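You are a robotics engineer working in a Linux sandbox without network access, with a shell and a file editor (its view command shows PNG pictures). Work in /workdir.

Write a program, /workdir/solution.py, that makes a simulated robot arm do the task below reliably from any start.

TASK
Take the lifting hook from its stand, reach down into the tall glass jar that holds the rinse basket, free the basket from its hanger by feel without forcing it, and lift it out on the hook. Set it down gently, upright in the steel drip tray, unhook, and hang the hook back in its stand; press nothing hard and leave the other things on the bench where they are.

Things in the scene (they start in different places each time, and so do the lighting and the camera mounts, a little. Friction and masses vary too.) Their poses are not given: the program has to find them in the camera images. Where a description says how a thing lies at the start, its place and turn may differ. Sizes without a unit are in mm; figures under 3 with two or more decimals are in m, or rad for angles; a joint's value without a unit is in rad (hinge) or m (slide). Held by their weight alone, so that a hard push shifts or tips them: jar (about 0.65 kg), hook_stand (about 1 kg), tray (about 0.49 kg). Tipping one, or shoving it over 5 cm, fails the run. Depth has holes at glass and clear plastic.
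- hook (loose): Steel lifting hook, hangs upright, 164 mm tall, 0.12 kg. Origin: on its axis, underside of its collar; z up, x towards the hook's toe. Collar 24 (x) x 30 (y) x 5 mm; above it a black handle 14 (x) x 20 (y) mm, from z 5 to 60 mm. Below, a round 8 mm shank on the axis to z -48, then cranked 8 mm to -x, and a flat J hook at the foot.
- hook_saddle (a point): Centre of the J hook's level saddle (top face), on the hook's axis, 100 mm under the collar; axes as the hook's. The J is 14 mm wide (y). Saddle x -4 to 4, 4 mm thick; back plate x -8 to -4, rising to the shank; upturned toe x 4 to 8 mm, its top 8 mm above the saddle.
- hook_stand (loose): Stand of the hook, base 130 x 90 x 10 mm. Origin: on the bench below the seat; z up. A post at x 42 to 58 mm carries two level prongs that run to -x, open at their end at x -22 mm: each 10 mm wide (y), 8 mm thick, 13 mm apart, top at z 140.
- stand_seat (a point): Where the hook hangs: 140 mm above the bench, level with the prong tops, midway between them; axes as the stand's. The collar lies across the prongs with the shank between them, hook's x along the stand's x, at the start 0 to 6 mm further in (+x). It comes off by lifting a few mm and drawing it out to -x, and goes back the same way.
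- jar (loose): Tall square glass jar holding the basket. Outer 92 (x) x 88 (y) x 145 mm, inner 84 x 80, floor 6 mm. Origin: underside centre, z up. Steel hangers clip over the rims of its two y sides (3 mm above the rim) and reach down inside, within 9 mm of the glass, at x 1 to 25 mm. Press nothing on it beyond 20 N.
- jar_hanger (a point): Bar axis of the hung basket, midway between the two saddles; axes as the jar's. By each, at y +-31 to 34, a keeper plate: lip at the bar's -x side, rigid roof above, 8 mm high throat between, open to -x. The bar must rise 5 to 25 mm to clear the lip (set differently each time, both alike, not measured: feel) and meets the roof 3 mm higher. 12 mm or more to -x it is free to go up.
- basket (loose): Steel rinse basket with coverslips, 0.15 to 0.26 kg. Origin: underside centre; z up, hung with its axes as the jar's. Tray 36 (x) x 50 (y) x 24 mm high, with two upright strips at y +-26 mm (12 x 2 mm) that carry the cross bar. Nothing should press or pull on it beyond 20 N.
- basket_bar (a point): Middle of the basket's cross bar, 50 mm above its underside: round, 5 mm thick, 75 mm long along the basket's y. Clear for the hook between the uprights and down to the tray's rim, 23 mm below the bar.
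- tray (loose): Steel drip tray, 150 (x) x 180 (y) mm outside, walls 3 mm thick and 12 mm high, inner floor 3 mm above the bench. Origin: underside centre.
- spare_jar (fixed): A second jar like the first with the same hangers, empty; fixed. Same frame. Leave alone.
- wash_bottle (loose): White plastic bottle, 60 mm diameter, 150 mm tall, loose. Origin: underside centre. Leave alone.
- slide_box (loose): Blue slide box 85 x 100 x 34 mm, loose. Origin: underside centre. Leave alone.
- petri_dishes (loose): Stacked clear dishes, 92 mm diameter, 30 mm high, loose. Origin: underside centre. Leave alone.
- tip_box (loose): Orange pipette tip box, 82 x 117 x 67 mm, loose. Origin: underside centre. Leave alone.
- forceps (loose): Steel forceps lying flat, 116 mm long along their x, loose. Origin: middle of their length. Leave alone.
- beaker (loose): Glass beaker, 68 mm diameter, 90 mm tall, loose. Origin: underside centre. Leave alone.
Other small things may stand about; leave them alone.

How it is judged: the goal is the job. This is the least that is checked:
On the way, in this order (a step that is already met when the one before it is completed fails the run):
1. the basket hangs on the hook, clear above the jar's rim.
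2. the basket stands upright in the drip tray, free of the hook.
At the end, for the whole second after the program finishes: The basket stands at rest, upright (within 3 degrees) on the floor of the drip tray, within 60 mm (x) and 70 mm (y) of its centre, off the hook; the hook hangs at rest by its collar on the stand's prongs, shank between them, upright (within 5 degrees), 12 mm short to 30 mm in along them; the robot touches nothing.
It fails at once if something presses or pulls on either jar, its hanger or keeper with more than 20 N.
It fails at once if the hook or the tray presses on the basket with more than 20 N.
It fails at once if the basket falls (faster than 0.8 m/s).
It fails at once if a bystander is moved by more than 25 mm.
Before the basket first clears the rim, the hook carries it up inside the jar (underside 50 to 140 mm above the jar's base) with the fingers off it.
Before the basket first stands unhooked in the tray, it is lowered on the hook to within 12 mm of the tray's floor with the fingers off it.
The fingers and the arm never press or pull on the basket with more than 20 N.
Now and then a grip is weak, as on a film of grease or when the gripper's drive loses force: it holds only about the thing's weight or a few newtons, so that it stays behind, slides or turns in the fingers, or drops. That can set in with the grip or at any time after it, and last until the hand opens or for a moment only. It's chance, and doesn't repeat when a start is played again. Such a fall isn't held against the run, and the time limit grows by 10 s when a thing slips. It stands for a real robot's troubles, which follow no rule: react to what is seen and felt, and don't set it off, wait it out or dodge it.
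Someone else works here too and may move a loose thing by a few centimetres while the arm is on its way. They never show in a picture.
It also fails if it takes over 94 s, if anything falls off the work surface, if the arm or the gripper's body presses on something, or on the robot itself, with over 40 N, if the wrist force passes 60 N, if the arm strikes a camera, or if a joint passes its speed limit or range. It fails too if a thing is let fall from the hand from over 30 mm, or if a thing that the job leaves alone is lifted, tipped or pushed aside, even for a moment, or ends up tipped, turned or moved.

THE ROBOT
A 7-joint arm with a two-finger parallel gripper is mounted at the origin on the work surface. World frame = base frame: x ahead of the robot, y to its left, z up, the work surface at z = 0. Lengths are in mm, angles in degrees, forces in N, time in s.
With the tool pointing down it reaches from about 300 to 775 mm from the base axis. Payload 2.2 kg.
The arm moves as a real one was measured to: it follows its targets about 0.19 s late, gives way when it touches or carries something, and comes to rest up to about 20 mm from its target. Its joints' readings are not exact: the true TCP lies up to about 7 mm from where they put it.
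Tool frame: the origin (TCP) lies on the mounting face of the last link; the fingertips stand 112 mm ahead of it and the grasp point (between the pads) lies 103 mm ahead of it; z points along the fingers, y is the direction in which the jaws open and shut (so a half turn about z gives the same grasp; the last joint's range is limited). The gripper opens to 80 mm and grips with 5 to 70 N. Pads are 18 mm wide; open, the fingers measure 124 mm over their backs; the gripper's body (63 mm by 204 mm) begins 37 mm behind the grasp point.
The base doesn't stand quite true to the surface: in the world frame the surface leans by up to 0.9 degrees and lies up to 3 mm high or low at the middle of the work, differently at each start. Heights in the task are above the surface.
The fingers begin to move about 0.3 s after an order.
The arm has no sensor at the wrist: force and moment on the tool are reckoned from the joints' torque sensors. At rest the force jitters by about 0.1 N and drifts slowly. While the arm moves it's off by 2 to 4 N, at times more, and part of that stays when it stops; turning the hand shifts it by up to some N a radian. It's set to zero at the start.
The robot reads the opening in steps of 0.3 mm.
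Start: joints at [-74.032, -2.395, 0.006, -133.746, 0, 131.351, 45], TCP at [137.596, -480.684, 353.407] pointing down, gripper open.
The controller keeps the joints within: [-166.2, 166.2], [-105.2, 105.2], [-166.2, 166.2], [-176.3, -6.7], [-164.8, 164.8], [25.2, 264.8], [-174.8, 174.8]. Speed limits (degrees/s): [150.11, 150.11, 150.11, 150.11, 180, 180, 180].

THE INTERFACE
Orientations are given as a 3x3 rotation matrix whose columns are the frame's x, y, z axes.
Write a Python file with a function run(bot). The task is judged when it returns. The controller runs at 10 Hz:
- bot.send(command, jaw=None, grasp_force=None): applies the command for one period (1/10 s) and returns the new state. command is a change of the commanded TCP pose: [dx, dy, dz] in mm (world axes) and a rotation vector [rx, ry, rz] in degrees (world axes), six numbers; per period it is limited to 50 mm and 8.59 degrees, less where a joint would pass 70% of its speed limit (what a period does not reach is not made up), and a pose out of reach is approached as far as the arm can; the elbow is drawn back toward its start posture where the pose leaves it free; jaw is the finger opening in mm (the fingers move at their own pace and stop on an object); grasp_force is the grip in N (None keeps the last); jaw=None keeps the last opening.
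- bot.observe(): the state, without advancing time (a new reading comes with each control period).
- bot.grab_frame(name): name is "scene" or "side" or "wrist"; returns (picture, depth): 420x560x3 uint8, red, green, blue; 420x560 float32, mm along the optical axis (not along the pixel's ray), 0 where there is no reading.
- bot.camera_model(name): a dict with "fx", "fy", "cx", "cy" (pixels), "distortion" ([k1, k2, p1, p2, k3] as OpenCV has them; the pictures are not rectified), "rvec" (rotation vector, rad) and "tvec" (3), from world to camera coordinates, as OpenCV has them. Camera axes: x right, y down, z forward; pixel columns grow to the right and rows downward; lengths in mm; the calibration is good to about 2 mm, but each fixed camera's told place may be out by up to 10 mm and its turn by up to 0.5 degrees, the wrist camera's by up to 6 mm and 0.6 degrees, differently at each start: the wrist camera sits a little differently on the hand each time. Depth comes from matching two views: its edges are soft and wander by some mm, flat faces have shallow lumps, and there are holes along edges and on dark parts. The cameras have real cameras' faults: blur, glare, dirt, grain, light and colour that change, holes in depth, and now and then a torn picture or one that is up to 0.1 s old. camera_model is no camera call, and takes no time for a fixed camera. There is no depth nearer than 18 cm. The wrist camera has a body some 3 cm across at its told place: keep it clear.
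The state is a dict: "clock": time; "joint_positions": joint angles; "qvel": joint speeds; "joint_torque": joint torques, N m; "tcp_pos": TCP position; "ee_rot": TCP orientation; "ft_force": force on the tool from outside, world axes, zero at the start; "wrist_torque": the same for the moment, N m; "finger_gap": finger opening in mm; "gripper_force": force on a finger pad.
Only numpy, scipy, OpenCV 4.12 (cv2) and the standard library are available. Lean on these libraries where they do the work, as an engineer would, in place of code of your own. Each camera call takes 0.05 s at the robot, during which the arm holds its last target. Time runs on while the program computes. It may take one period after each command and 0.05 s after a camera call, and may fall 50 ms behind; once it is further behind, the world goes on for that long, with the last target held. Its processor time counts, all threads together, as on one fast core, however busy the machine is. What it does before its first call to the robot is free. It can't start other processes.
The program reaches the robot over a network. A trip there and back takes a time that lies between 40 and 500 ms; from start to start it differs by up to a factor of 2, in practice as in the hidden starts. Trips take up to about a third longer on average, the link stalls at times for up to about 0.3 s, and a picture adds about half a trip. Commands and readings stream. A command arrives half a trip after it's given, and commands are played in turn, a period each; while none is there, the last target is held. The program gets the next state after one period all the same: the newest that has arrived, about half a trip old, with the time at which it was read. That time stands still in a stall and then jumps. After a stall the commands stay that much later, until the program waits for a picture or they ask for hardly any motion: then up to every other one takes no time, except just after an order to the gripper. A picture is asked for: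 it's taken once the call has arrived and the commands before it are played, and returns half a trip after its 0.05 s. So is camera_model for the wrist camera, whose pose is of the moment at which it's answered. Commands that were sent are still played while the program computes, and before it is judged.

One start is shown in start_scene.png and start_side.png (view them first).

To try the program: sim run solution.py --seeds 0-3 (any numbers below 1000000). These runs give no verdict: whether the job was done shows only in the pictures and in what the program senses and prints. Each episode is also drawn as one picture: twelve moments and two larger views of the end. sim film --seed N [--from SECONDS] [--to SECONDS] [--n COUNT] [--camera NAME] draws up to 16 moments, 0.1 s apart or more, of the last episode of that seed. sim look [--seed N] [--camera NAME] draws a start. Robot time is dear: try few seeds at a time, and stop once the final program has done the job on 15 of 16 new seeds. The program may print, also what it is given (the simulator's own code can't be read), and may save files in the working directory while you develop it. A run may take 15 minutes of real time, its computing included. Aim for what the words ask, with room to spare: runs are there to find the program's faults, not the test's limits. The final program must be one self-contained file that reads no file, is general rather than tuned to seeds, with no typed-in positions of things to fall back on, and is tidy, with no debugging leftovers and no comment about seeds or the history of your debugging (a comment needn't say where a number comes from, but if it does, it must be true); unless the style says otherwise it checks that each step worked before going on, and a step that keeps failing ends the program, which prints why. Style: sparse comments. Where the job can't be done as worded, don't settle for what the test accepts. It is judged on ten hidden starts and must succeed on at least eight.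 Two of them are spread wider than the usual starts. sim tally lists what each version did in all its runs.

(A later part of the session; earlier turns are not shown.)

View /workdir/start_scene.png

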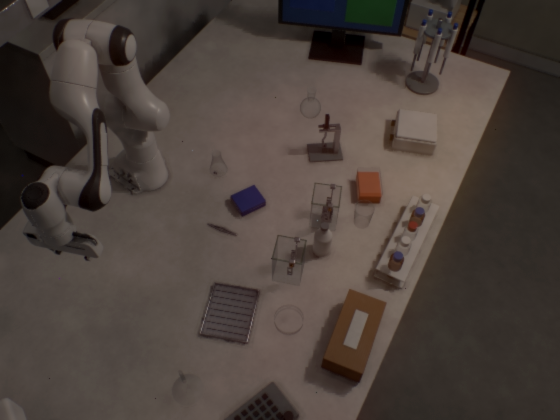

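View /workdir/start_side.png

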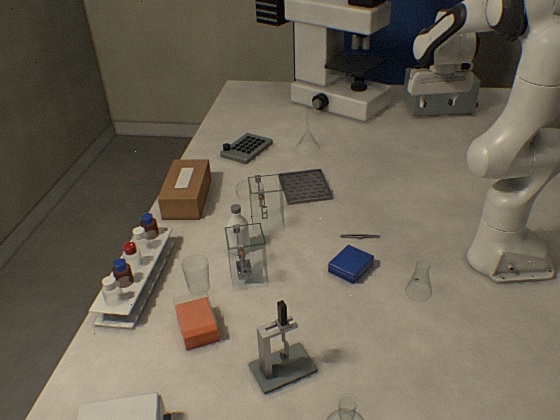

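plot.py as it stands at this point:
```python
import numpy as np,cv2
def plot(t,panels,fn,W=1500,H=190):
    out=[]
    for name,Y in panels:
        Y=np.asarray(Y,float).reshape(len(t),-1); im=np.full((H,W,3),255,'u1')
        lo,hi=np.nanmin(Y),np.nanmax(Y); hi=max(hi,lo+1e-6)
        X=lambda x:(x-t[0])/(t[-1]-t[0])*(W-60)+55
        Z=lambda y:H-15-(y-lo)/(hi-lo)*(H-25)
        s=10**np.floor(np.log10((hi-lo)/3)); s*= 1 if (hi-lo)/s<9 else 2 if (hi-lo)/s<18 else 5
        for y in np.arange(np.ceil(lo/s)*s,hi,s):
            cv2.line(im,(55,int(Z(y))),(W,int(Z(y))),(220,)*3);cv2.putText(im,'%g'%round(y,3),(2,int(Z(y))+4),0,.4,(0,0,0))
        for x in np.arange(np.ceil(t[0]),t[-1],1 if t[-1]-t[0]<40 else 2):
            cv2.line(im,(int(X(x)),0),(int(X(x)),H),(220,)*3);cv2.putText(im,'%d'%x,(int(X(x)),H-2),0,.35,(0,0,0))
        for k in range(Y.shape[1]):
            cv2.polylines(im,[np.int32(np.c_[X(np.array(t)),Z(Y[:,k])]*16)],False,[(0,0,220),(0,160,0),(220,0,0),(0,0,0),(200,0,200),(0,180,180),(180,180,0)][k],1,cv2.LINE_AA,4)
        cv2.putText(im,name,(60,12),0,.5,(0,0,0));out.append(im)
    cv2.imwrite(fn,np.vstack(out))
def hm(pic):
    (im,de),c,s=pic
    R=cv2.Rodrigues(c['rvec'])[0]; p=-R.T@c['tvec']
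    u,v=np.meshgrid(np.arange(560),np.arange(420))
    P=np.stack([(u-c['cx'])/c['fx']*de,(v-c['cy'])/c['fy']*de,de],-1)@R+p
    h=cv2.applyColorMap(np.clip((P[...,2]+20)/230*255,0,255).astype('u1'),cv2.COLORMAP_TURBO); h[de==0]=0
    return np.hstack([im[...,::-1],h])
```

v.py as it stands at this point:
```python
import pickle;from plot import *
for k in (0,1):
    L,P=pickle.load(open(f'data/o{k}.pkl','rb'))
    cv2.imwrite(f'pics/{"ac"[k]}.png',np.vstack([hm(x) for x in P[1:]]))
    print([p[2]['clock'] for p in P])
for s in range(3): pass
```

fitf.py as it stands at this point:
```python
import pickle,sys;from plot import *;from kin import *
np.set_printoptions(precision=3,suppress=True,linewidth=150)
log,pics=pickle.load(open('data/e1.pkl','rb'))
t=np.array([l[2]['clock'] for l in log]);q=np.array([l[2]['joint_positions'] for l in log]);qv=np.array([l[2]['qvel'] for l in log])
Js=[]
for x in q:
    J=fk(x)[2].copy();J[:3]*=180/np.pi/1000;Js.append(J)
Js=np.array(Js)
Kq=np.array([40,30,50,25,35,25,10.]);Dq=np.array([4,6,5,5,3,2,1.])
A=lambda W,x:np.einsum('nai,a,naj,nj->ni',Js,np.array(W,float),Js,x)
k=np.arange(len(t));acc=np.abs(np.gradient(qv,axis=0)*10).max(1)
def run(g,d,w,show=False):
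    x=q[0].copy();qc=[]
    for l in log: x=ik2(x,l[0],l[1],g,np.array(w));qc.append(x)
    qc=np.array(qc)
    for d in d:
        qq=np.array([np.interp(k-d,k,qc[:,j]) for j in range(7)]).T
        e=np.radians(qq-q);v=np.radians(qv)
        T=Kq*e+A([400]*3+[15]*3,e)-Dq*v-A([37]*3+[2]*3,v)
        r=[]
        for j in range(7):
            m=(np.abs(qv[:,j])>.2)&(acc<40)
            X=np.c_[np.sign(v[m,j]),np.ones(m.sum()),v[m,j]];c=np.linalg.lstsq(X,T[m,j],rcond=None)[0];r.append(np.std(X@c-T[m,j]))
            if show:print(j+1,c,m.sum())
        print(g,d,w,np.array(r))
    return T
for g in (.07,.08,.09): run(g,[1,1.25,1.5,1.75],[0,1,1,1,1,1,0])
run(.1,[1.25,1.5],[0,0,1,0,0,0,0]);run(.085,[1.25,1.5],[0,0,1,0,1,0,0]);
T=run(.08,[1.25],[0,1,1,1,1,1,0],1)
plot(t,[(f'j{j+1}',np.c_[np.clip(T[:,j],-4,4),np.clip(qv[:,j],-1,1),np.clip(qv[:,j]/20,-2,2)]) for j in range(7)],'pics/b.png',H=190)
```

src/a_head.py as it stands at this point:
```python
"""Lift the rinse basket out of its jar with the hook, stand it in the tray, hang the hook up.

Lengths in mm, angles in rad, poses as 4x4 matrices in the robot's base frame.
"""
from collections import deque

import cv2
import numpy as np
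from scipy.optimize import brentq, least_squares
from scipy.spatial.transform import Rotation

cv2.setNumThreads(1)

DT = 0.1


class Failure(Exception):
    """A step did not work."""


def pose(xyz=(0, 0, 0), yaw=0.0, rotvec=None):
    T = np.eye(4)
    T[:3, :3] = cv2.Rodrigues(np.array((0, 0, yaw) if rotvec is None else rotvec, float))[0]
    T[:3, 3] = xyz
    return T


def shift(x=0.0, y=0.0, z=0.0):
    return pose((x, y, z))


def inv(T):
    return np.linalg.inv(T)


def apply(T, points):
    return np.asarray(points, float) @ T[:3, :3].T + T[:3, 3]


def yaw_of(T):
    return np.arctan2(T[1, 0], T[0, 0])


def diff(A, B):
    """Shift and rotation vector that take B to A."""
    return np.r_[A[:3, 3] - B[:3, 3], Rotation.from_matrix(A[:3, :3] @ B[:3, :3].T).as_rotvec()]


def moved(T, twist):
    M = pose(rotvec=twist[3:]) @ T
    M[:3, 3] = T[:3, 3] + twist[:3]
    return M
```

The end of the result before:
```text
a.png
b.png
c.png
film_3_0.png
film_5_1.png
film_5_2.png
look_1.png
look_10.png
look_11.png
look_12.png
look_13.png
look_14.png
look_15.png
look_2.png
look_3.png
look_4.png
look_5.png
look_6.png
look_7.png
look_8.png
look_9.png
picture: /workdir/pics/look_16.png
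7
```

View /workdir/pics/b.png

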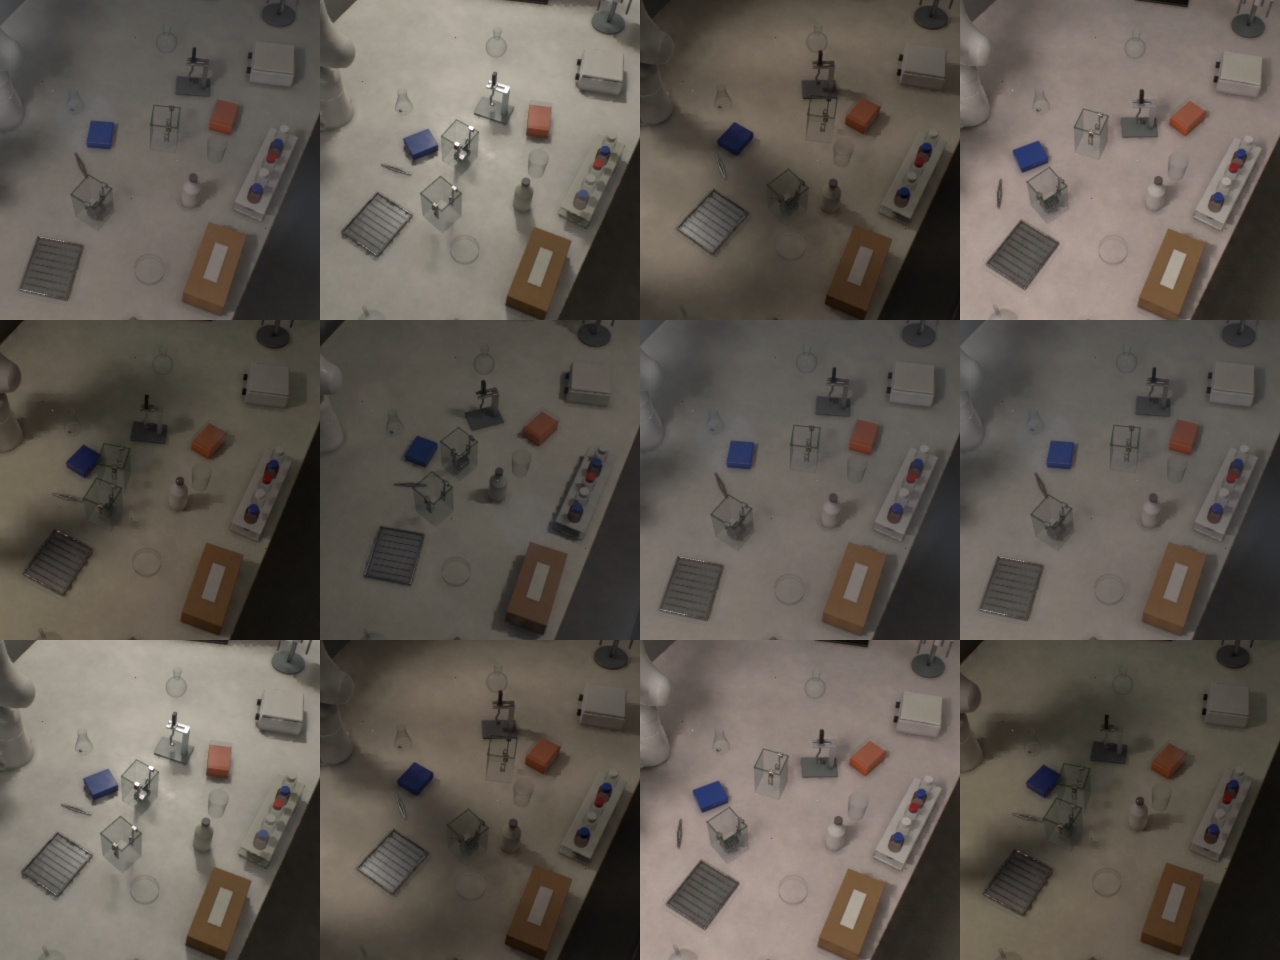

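```bash
cd /workdir; cat > src/c_view.py <<'E'
# ---------------------------------------------------------------- pictures

class Camera:
    """The wrist camera: lens, and its place on the hand."""

    def __init__(self, model, tcp):
        self.K = np.array([[model["fx"], 0, model["cx"]], [0, model["fy"], model["cy"]], [0, 0, 1]])
        self.distortion = np.array(model["distortion"], float)
        self.mount = inv(tcp) @ inv(pose(model["tvec"], rotvec=model["rvec"]))
        pixels = np.mgrid[:420, :560][::-1].reshape(2, -1).T.astype(np.float32)
        flat = cv2.undistortPoints(pixels[:, None], self.K, self.distortion).reshape(420, 560, 2)
        self.rays = np.dstack([flat, np.ones((420, 560), np.float32)])

    def project(self, points):
        x, y = points[..., 0] / points[..., 2], points[..., 1] / points[..., 2]
        k1, k2, p1, p2, k3 = self.distortion
        r = x * x + y * y
        radial = 1 + r * (k1 + r * (k2 + r * k3))
        u = x * radial + 2 * p1 * x * y + p2 * (r + 2 * x * x)
        v = y * radial + p1 * (r + 2 * y * y) + 2 * p2 * x * y
        return np.stack([u, v], -1) * self.K[[0, 1], [0, 1]] + self.K[:2, 2]


class View:
    """One picture. `bench` is the frame of the work surface as it appears in this picture."""

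    def __init__(self, camera, frame, tcp):
        self.camera, self.tcp = camera, tcp
        self.image, self.depth = frame
        self.pose = tcp @ camera.mount
        self.valid = self.depth > 0
        self.cloud = camera.rays[self.valid] * self.depth[self.valid, None]
        self.shade = cv2.GaussianBlur(np.log(self.image.astype(np.float32) + 12), (0, 0), 0.7)
        self.bench = self.fit_bench()

    def fit_bench(self):
        points = apply(self.pose, self.cloud[::23])
        design = np.c_[points[:, :2], np.ones(len(points))]
        plane = np.zeros(3)
        for band in (25, 8, 4, 2.5):
            near = np.abs(points[:, 2] - design @ plane) < band
            if near.sum() < 100:
                raise Failure("the bench is not in the picture")
            plane = np.linalg.lstsq(design[near], points[near, 2], rcond=None)[0]
        return pose((0, 0, plane[2]), rotvec=(plane[1], -plane[0], 0))

    def points(self, frame):
        T = (inv(frame) @ self.pose).astype(np.float32)
        return self.cloud @ T[:3, :3].T + T[:3, 3]

    def pixels(self, frame, points):
        return self.camera.project(apply(inv(self.pose) @ frame, points))

    def sample(self, layer, frame, points):
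        pixels = self.pixels(frame, points).astype(np.float32)
        return cv2.remap(layer, pixels, None, cv2.INTER_LINEAR, borderMode=cv2.BORDER_REPLICATE)

    def on_bench(self, frame):
        """The given frame, stood on the surface seen in this picture."""
        local = inv(self.bench) @ frame
        return self.bench @ pose((local[0, 3], local[1, 3], 0), yaw_of(local))


E
cat > dv.py <<'E'
import pickle,sys,glob
from plot import plot,hm
LOG=[];PICS=[]
for f in sorted(glob.glob('src/[a-d]_*.py')): exec(open(f).read())
np.set_printoptions(precision=2,suppress=True,linewidth=150)
def tcp_of(s): return kinematics(np.radians(s['joint_positions']))[0]
def views(P):
    cam=Camera(P[0][1],tcp_of(P[0][2]))
    return [View(cam,p[0],tcp_of(p[2])) for p in P]
def ortho(v,F,z,r=70,res=.25):
    g=np.arange(r,-r,-res);X,Y=np.meshgrid(g,g,indexing='ij')
    im=v.sample(v.image,F,np.dstack([X,Y,0*X+z]))[...,::-1].astype(float)
    return np.ascontiguousarray(np.clip(im*235/np.percentile(im,95),0,255).astype('u1'))
def scatter(v,F,r=70,res=.25,ax=(0,1),c=(0,0),sel=None):
    P=v.points(F);P=P[(abs(P[:,:2])<r).all(1)]
    if sel: P=P[sel(P)]
    P=P[np.argsort(P[:,2])];n=int(2*r/res);im=np.zeros((n,n,3),'u1')
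    col=cv2.applyColorMap(np.clip((P[:,2]+20)/230*255,0,255).astype('u1')[:,None],cv2.COLORMAP_TURBO)[:,0]
    ij=((r-(P[:,list(ax)]-c))/res).astype(int);m=((ij>=0)&(ij<n-1)).all(1)
    for a in (0,1):
        for b in (0,1): im[ij[m,0]+a,ij[m,1]+b]=col[m]
    return im
def grid(im,r=70,res=.25):
    im=im.copy()
    for k in range(-r,r,10):
        p=int((r-k)/res)-1;im[p,::4]=im[::4,p]=(255,0,255) if k else (255,255,0)
    return im
E
cat > v.py <<'E'
from dv import *
V=views(pickle.load(open('data/e1.pkl','rb'))[1])
v=V[1];P=v.points(v.bench);h=P[(P[:,2]>195)].mean(0);print(h)
F=v.bench@pose((h[0],h[1],0),np.radians(22))
r1=np.hstack([grid(ortho(v,F,140)),grid(scatter(v,F)),grid(scatter(v,F,ax=(2,0),c=(140,0)))])
V=views(pickle.load(open('data/o1.pkl','rb'))[1]);v=V[3];P=v.points(v.bench);m=(P[:,2]>40)&(P[:,2]<55)&(abs(P[:,1])<60);h=P[m].mean(0);print(h)
F=v.bench@pose((h[0],h[1],0),np.radians(-18))
r2=np.hstack([grid(ortho(v,F,145)),grid(scatter(v,F)),grid(scatter(v,F,ax=(2,0),c=(90,0),sel=lambda P:abs(P[:,1])<20))])
cv2.imwrite('pics/a.png',np.vstack([r1,r2]))
for f in ('o0','o1','e1'):
  for v in views(pickle.load(open(f'data/{f}.pkl','rb'))[1]): print(f,np.degrees(v.bench[:2,2]),(v.bench@np.r_[v.pose[:2,3],0,1])[:3],np.degrees(yaw_of(v.tcp)).round())
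E
python3 v.py
```

View /workdir/pics/a.png

```text
[410.36 242.06 199.29]
[558.94  37.39  44.15]
o0 [1.28 0.71] [ 172.61 -539.76    8.38] -74.0
o0 [0.31 1.02] [519.49  16.28   4.73] 0.0
o0 [-0.01  0.46] [478.26 265.45   3.78] 17.0
o0 [0.24 0.85] [567.96  -2.48   3.26] -17.0
o1 [0.79 0.35] [ 172.61 -539.77   -3.39] -74.0
o1 [-0.67  0.67] [519.99  16.77   4.95] 0.0
o1 [-1.16  0.22] [478.73 266.12   5.85] 17.0
o1 [-0.75  0.68] [567.98  -2.33   4.02] -17.0
e1 [-0.43  0.12] [546.37  18.21   7.96] 1.0
e1 [-0.64 -0.39] [457.24 269.82   9.91] 21.0
e1 [-0.55  0.24] [363.57 289.01   8.03] 109.0
e1 [-0.61 -0.12] [536.48  80.51   8.25] 1.0
e1 [-0.25  0.53] [455.97 128.57   6.67] 89.0
e1 [-0.    0.24] [ 464.34 -259.73    5.03] -0.0
```

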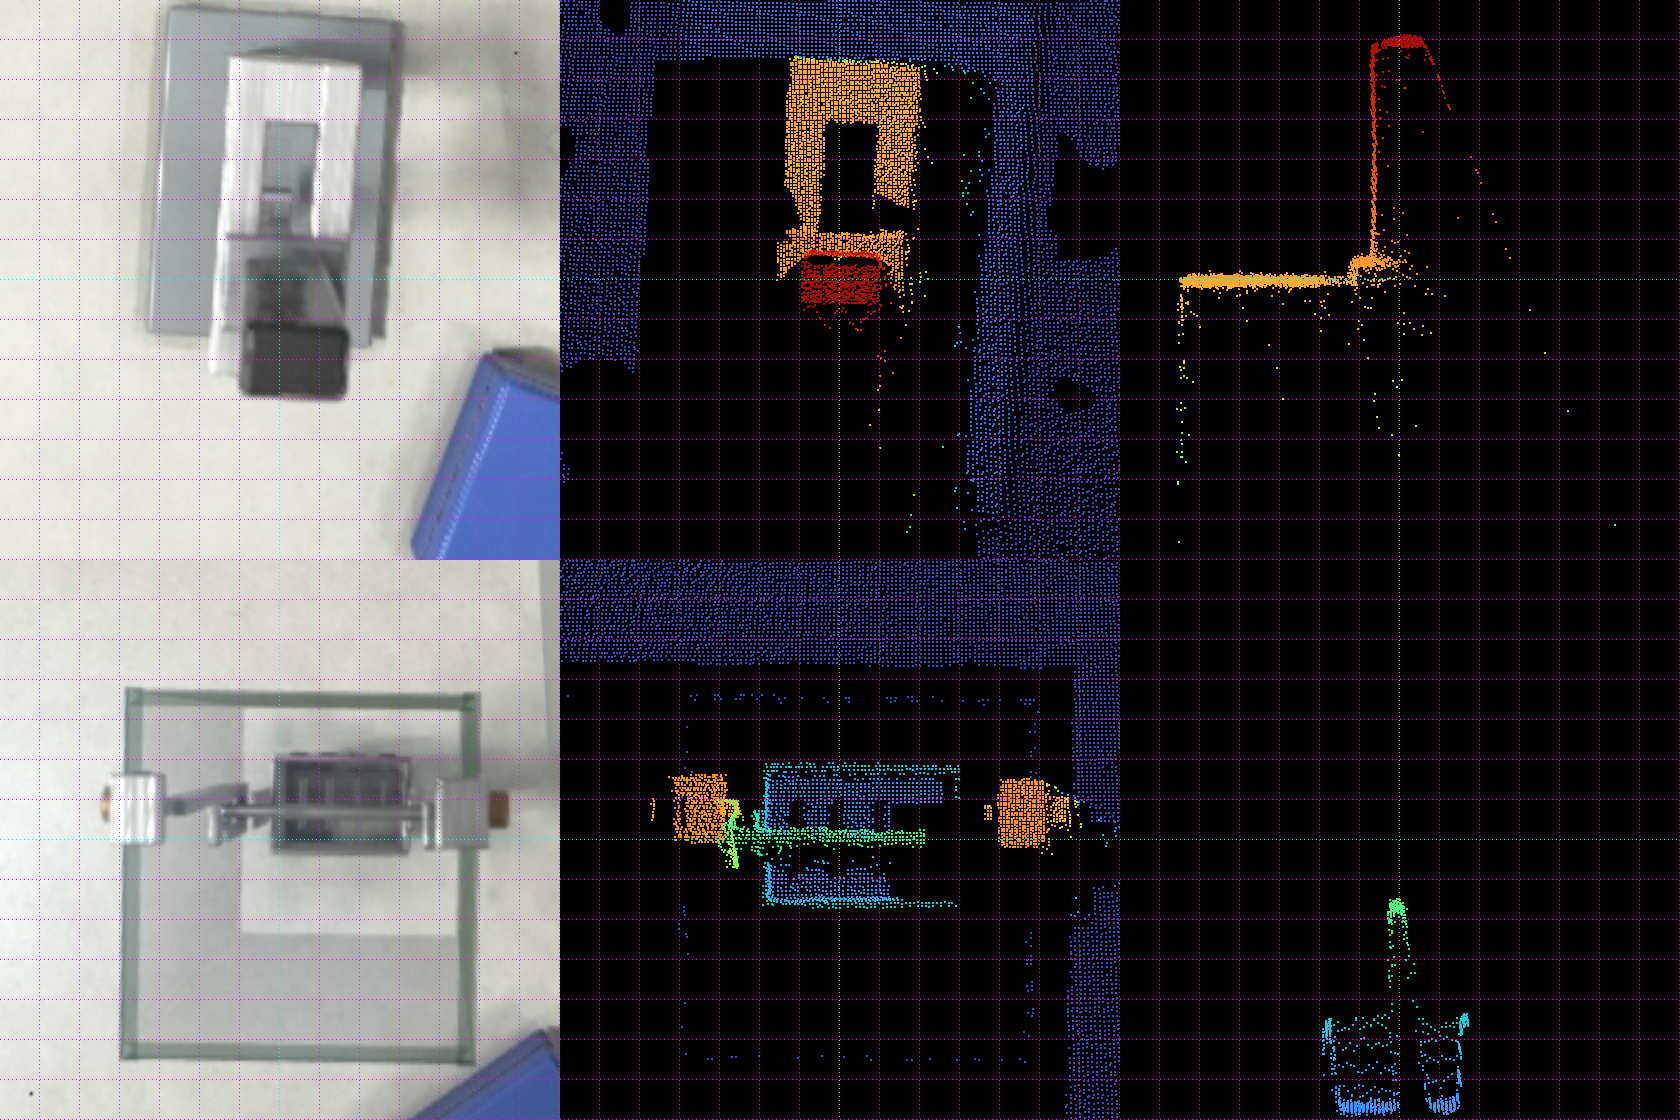

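```bash
cd /workdir; cat > v.py <<'E'
from dv import *
rows=[]
for f,k in (('e1',1),('o0',0),('o1',0),('o1',2)):
    v=views(pickle.load(open(f'data/{f}.pkl','rb'))[1])[k]
    im=v.image[...,::-1].astype(float);im=np.clip((im/np.percentile(im,95))**.6*255,0,255).astype('u1')
    S=3;big=cv2.resize(im,None,fx=S,fy=S,interpolation=cv2.INTER_CUBIC)
    cs,_=cv2.findContours(cv2.resize((~v.valid).astype('u1'),None,fx=S,fy=S,interpolation=0),cv2.RETR_LIST,1);cv2.drawContours(big,cs,-1,(0,200,0),1)
    for sy in (-1,1):
        pts=v.pixels(v.tcp,[(9,sy*40.25,94),(9,sy*40.25,112),(-9,sy*40.25,112),(-9,sy*40.25,94)])
        cv2.polylines(big,[np.int32((pts+.5)*S)],True,(0,0,255),1)
    rows.append(big[290*S:])
cv2.imwrite('pics/a.png',np.vstack(rows))
E
python3 v.py
```

View /workdir/pics/a.png

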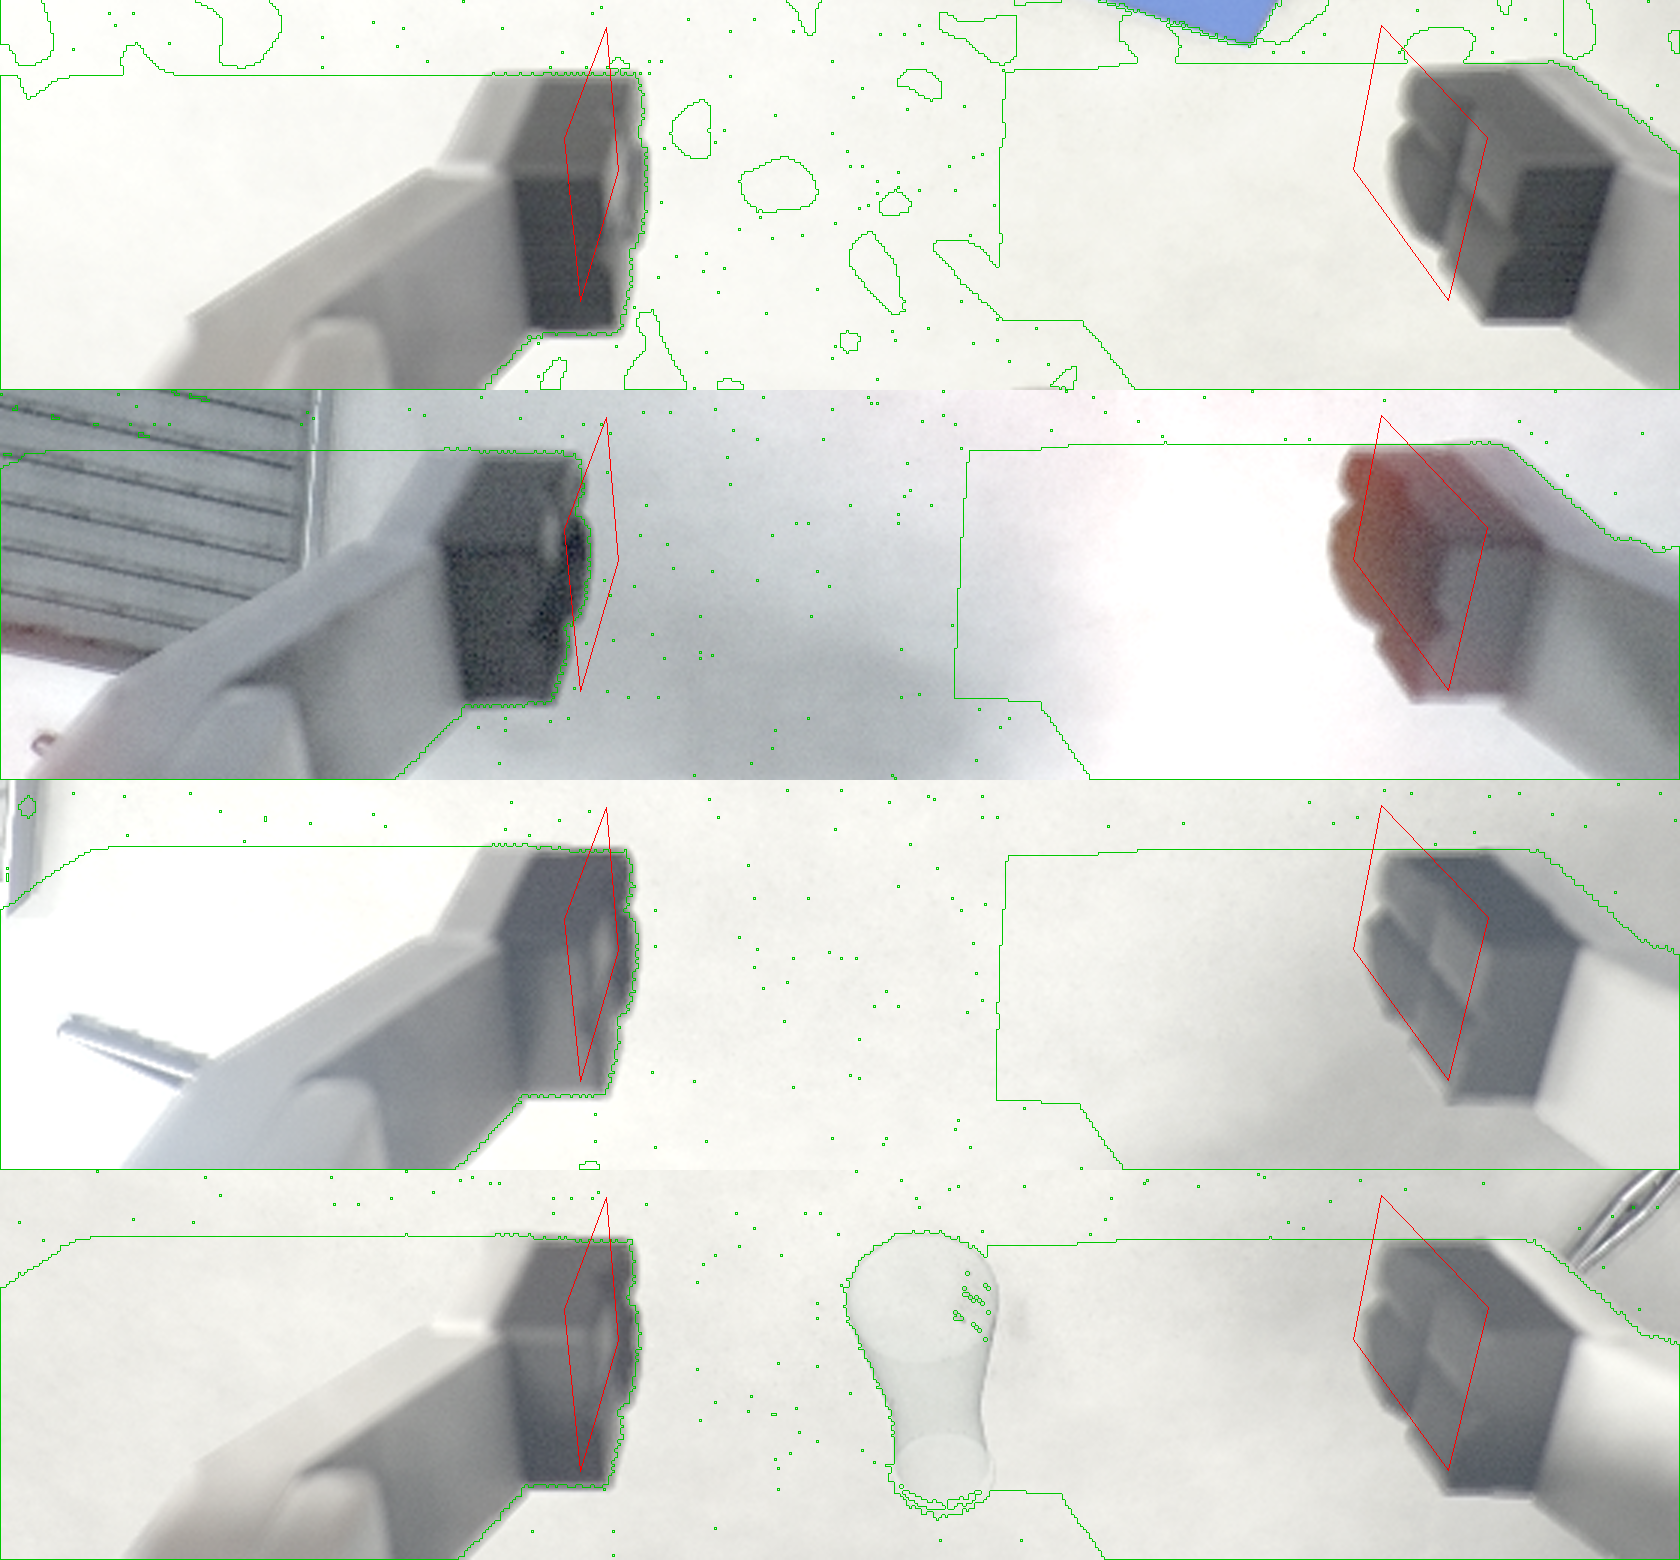

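```bash
cd /workdir; sed -i 's/^from scipy.optimize/from scipy import fft\nfrom scipy.optimize/' src/a_head.py
cat > src/d_find.py <<'E'
# ---------------------------------------------------------------- finding things

CELL, CELLS = 4.0, 240
YAWS = np.radians(np.arange(0, 360, 7.5))
PRONG_TOP, JAR_RIM = 140.0, 145.0
BASE_X = (-47, 83)


def box(x0, x1, y0, y1):
    return lambda x, y: (x > x0) & (x < x1) & (np.abs(y) >= y0) & (np.abs(y) < y1)


def ring(x0, x1, y1, width):
    outer, inner = box(x0, x1, 0, y1), box(x0 + width, x1 - width, 0, y1 - width)
    return lambda x, y: outer(x, y) & ~inner(x, y)


class Template:
    """Weighted regions of a thing seen from above, each matched against one evidence map."""

    def __init__(self, regions):
        fine = (np.arange(4 * 64) - 4 * 32 - 1.5) * CELL / 4
        X, Y = np.meshgrid(fine, fine, indexing="ij")
        self.spectra = {}
        for name, inside, weight in regions:
            kernels = np.zeros((len(YAWS), CELLS, CELLS), np.float32)
            for kernel, yaw in zip(kernels, YAWS):
                c, s = np.cos(yaw), np.sin(yaw)
                cover = inside(c * X + s * Y, c * Y - s * X).reshape(64, 4, 64, 4).sum((1, 3))
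                kernel[:64, :64] = weight * cover / cover.sum()
            spectrum = np.conj(fft.rfft2(np.roll(kernels, -32, (1, 2))))
            self.spectra[name] = self.spectra.get(name, 0) + spectrum

    def search(self, view, near=None, avoid=()):
        """Score and pose of the best match."""
        frame, xy, maps = top_view(view)
        scores = fft.irfft2(sum(s * maps[name] for name, s in self.spectra.items()))
        allowed = np.abs(xy).max(-1) < CELL * CELLS / 2 - 60
        if near is not None:
            allowed &= np.linalg.norm(xy - (inv(frame) @ near)[:2, 3], axis=-1) < 90
        for other in avoid:
            allowed &= np.linalg.norm(xy - (inv(frame) @ other)[:2, 3], axis=-1) > 70
        k, i, j = np.unravel_index((scores * allowed).argmax(), scores.shape)
        return float(scores[k, i, j] * allowed[i, j]), frame @ pose((*xy[i, j], 0), YAWS[k])


def top_view(view):
    """Evidence maps, as spectra, on a grid that lies on the bench under the camera."""
    if view.top is None:
        frame = view.on_bench(shift(*view.pose[:3, 3]))
        xy = (np.mgrid[:CELLS, :CELLS].transpose(1, 2, 0) - CELLS // 2) * CELL
        points = view.points(frame)
        ij = np.rint(points[:, :2] / CELL).astype(int) + CELLS // 2
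        keep = (ij.min(1) >= 0) & (ij.max(1) < CELLS)
        height = np.full(CELLS * CELLS, -99, np.float32)
        np.maximum.at(height, ij[keep, 0] * CELLS + ij[keep, 1], points[keep, 2])
        height = height.reshape(CELLS, CELLS)
        seen = height > -20

        def level(low, high):
            return np.where((height > low) & (height < high), 1, -0.5) * seen

        def dark_lines(z):
            grid = np.dstack([xy, np.full((CELLS, CELLS), z)])
            grey = view.sample(view.shade, frame, grid)[..., 0] if False else view.sample(view.shade, frame, grid).mean(-1)
            return np.clip(cv2.morphologyEx(grey, cv2.MORPH_BLACKHAT, np.ones((3, 3))) / 0.15, 0, 1)

        low = np.where(seen & (height < 16), height, 0).astype(np.float32)
        maps = {"bench": level(-5, 5), "base": level(6, 15), "basket": level(18, 80), "top": level(133, 153),
                "ridge": np.clip((low - cv2.medianBlur(low, 5)) / 3, 0, 1), "flat": level(-5, 15),
                "rim": dark_lines(JAR_RIM), "wall": dark_lines(8)}
        view.top = frame, xy, {k: fft.rfft2(m.astype(np.float32)) for k, m in maps.items()}
    return view.top


STAND = Template([("top", box(14, 58, 6.5, 16.5), 0.35), ("top", box(42, 58, 0, 16.5), 0.15),
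                  ("base", box(*BASE_X, 22, 45), 0.35),
                  ("bench", ring(BASE_X[0] - 14, BASE_X[1] + 14, 59, 10), 0.15)])
JAR = Template([("top", box(9, 25, 36, 47), 0.35), ("basket", box(-8, 28, 0, 25), 0.3),
                ("rim", ring(-46, 46, 44, 4), 0.45), ("rim", ring(-54, 54, 52, 4), -0.1)])
TRAY = Template([("ridge", ring(-76, 76, 91, 5), 0.6), ("wall", ring(-77, 77, 92, 7), 0.4),
                 ("ridge", ring(-86, 86, 101, 6), -0.3), ("wall", ring(-88, 88, 103, 6), -0.3),
                 ("flat", box(-70, 70, 0, 85), 0.2)])


def outline(corners, polarity=0, closed=False, piece=18):
    """Short straight pieces along a polyline. Polarity 1: in the picture, dark lies on the left."""
    corners = np.array(corners + corners[:1] * closed, float)
    pieces = []
    for a, b in zip(corners, corners[1:]):
        knots = np.linspace(a, b, int(np.ceil(np.linalg.norm(b - a) / piece)) + 1)
        pieces += [(np.linspace(p, q, 10)[1:-1], polarity) for p, q in zip(knots, knots[1:])]
    return pieces


def rectangle(x0, x1, y, z, polarity=0):
    return outline([(x0, -y, z), (x1, -y, z), (x1, y, z), (x0, y, z)], polarity, closed=True)


def fit_outline(view, frame, pieces, spans, mask=None):
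    """Slide a model so that its outline lies on the picture's edges, and on those of a depth mask.

    `spans` gives the range of each free coordinate (x, y, z, rx, ry, rz in the model's frame).
    Returns the pose and the mean edge strength, 0 to 1.
    """
    points = np.array([p for p, _ in pieces])
    polarity = np.array([s for _, s in pieces])[:, None]
    free = np.nonzero(spans)[0]

    def nudge(values):
        twist = np.zeros(6)
        twist[free] = values
        return pose(twist[:3], rotvec=twist[3:])

    for span in np.outer((1, 0.3, 0.08), np.array(spans)[free]):
        pixels = view.pixels(frame, points)
        along = pixels[:, -1] - pixels[:, 0]
        normal = along[:, ::-1] * (-1, 1) / np.linalg.norm(along, axis=1, keepdims=True)
        rates = np.array([((view.pixels(frame @ nudge(d), points) - pixels).mean(1) * normal).sum(1)
                          for d in np.diag(span)])
        reach = np.ceil(np.abs(rates).sum(0).max()) + 3
        offsets = np.arange(-reach, reach + 0.1, 0.25)
        lines = pixels[:, :, None] + normal[:, None, None] * offsets[:, None]
        lines = lines.reshape(-1, len(offsets), 2).astype(np.float32)

        def slope(layer):
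            values = cv2.remap(layer, lines, None, cv2.INTER_CUBIC, borderMode=cv2.BORDER_REPLICATE)
            return 4 * np.gradient(values.reshape(*points.shape[:2], len(offsets), -1).mean(1), axis=1)

        rise = slope(view.shade)
        edge = np.where(polarity == 0, np.abs(rise).mean(-1), np.maximum(polarity * rise.mean(-1), 0))
        strength = edge / (edge + 0.08)
        if mask is not None:
            rise = slope(cv2.GaussianBlur(mask.astype(np.float32), (0, 0), 1.2))[..., 0]
            strength = 0.65 * strength + np.where(polarity == 0, np.abs(rise), np.maximum(-polarity * rise, 0))
        steps = np.linspace(-1, 1, {2: 41, 3: 21, 4: 11}[len(free)])
        grid = np.stack(np.meshgrid(*[steps] * len(free)), -1).reshape(-1, len(free))
        index = np.rint((grid @ rates + reach) * 4).astype(int)
        totals = strength[np.arange(len(pieces)), index].mean(1)
        frame = frame @ nudge(grid[totals.argmax()] * span)
    return frame, totals.max()


JAR_OUTLINE = rectangle(-46, 46, 44, JAR_RIM, 1) + rectangle(-42, 42, 40, JAR_RIM, -1)
STAND_OUTLINE = (rectangle(*BASE_X, 45, 10)
                 + outline([(15, -16.5, PRONG_TOP), (58, -16.5, PRONG_TOP), (58, 16.5, PRONG_TOP),
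                            (15, 16.5, PRONG_TOP)], piece=10)
                 + outline([(15, -6.5, PRONG_TOP), (42, -6.5, PRONG_TOP), (42, 6.5, PRONG_TOP),
                            (15, 6.5, PRONG_TOP)], piece=10))


E
sed -i 's/grey = view.sample(view.shade, frame, grid)\[..., 0\] if False else /grey = /' src/d_find.py
sed -i 's/        self.bench = self.fit_bench()/&\n        self.top = None/' src/c_view.py
cat >> dv.py <<'E'
def draw(v,items,S=2):
    im=v.image[...,::-1].astype(float);im=np.clip((im/np.percentile(im,95))**.7*235,0,255).astype('u1')
    big=cv2.resize(im,None,fx=S,fy=S,interpolation=cv2.INTER_CUBIC)
    for F,pieces in items:
        for p,_ in pieces: cv2.polylines(big,[np.int32(((v.pixels(F,p[[0,-1]])+.5)*S-.5)*16)],False,(0,0,255),1,cv2.LINE_AA,4)
    return big
def xy(T): return np.r_[T[:3,3],np.degrees(yaw_of(T))]
def tile(I,n):
    I=I+[0*I[0]]*(-len(I)%n);return np.vstack([np.hstack(I[i:i+n]) for i in range(0,len(I),n)])
E
cat > v.py <<'E'
from dv import *
import time
I=[]
for f in ('e1','o0','o1'):
  for k,v in enumerate(views(pickle.load(open(f'data/{f}.pkl','rb'))[1])):
    t=time.time();r=[T.search(v) for T in (STAND,JAR,TRAY)];print(f,k,*[f'{s:.2f} {xy(T).round()}' for s,T in r],'%.3f'%(time.time()-t))
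    it=[]
    if r[0][0]>.35:
        t=time.time();F,q=fit_outline(v,r[0][1],STAND_OUTLINE,(5,5,0,0,0,.1));it.append((F,STAND_OUTLINE));print('   stand',xy(F),q,time.time()-t)
    if r[1][0]>.35:
        F,q=fit_outline(v,r[1][1],JAR_OUTLINE,(5,5,0,0,0,.1));it.append((F,JAR_OUTLINE));print('   jar',xy(F),q)
    if r[2][0]>.35: it.append((r[2][1],rectangle(-75,75,90,12)))
    if (f,k) in [('e1',1),('e1',2),('e1',3),('o0',1),('o1',1),('o1',3)]:I.append(draw(v,it)[:600,200:1000] if k!=1 or f=='e1' else cv2.resize(draw(v,it),(800,600),interpolation=cv2.INTER_AREA))
cv2.imwrite('pics/a.png',tile(I,2))
E
python3 v.py
```

View /workdir/pics/a.png

```text
e1 0 0.66 [402. 233.   6.  15.] 0.90 [490.  81.   7. -22.] 0.55 [ 510. -383.    9.   30.] 0.103
   stand [398.29 231.55   6.41  17.29] 0.4027212699026133 0.014535188674926758
   jar [491.65  82.     7.42 -22.18] 0.5536599509509988
e1 1 0.67 [405. 240.   9.  15.] 0.48 [493.  88.   9. -23.] 0.25 [241. 204.   7. 112.] 0.095
   stand [408.18 241.46   9.17  17.82] 0.461028669524494 0.014740705490112305
   jar [494.39  89.95   9.1  -21.79] 0.25180672306036195
e1 2 0.67 [411. 240.   9.  23.] 0.30 [ 335.  100.    9. -157.] 0.26 [287. 216.   8.  15.] 0.125
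   stand [411.33 241.06   8.69  19.41] 0.3209901139711587 0.025727510452270508
e1 3 0.72 [405. 233.   7.  22.] 0.91 [493.  85.   8. -23.] 0.29 [357. -59.   6.  -0.] 0.106
   stand [398.02 235.23   7.12  17.66] 0.39317684678245907 0.01629161834716797
   jar [492.56  86.61   7.8  -21.99] 0.4776710045973115
e1 4 0.20 [402. 237.   5.  15.] 0.96 [494.  85.   7. -22.] 0.29 [402. -63.   8.   0.] 0.089
   jar [495.88  84.96   7.24 -21.83] 0.4944960617786142
e1 5 0.12 [504. -61.   4. -60.] 0.25 [504. -69.   4.   0.] 0.72 [ 504. -381.    6.   30.] 0.084
o0 0 0.08 [   5. -316.    9.  105.] 0.27 [ 473. -312.   -1.   22.] 0.35 [ 341. -420.    3.   -0.] 0.098
o0 1 0.81 [488. 353.  -1.  15.] 0.84 [ 664. -131.    7.   22.] 0.78 [ 372. -251.   10.   -0.] 0.090
   stand [484.28 355.32  -1.14  13.42] 0.49170322348644024 0.011988162994384766
   jar [ 665.32 -132.76    6.62   20.01] 0.5768763807256617
o0 2 0.49 [ 522.  378.    3. -165.] 0.30 [518. 370.   3. 105.] 0.29 [510. 238.   4.  15.] 0.090
   stand [ 521.81  377.71    2.88 -166.39] 0.34758772579146896 0.015745878219604492
o0 3 0.22 [482. 364.  -2.  15.] 0.25 [ 402.   72.    3. -128.] 0.54 [ 378. -244.    8.   -0.] 0.092
o1 0 0.12 [ 440. -338.   -8.   90.] 0.22 [ 444. -370.   -8.   15.] 0.33 [ 332. -330.   -7.   -0.] 0.094
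o1 1 0.47 [472. 425.  -0.  23.] 0.90 [552.  25.   5. -22.] 0.75 [ 492. -311.    8.    0.] 0.096
   stand [470.9  427.3   -0.44  20.73] 0.4192330118515759 0.015559673309326172
   jar [549.77  25.38   5.2  -19.28] 0.657715332044292
o1 2 0.47 [ 506.  453.    6. -157.] 0.30 [398. -23.   5. 105.] 0.30 [386. 453.   3.  23.] 0.089
   stand [ 502.17  453.43    5.6  -159.5 ] 0.264739311590342 0.01593327522277832
o1 3 0.20 [533.  89.   2. -15.] 0.87 [549.  37.   3. -15.] 0.38 [ 341. -203.    3.   83.] 0.100
   jar [548.84  35.84   3.32 -18.8 ] 0.6258535984505867
```

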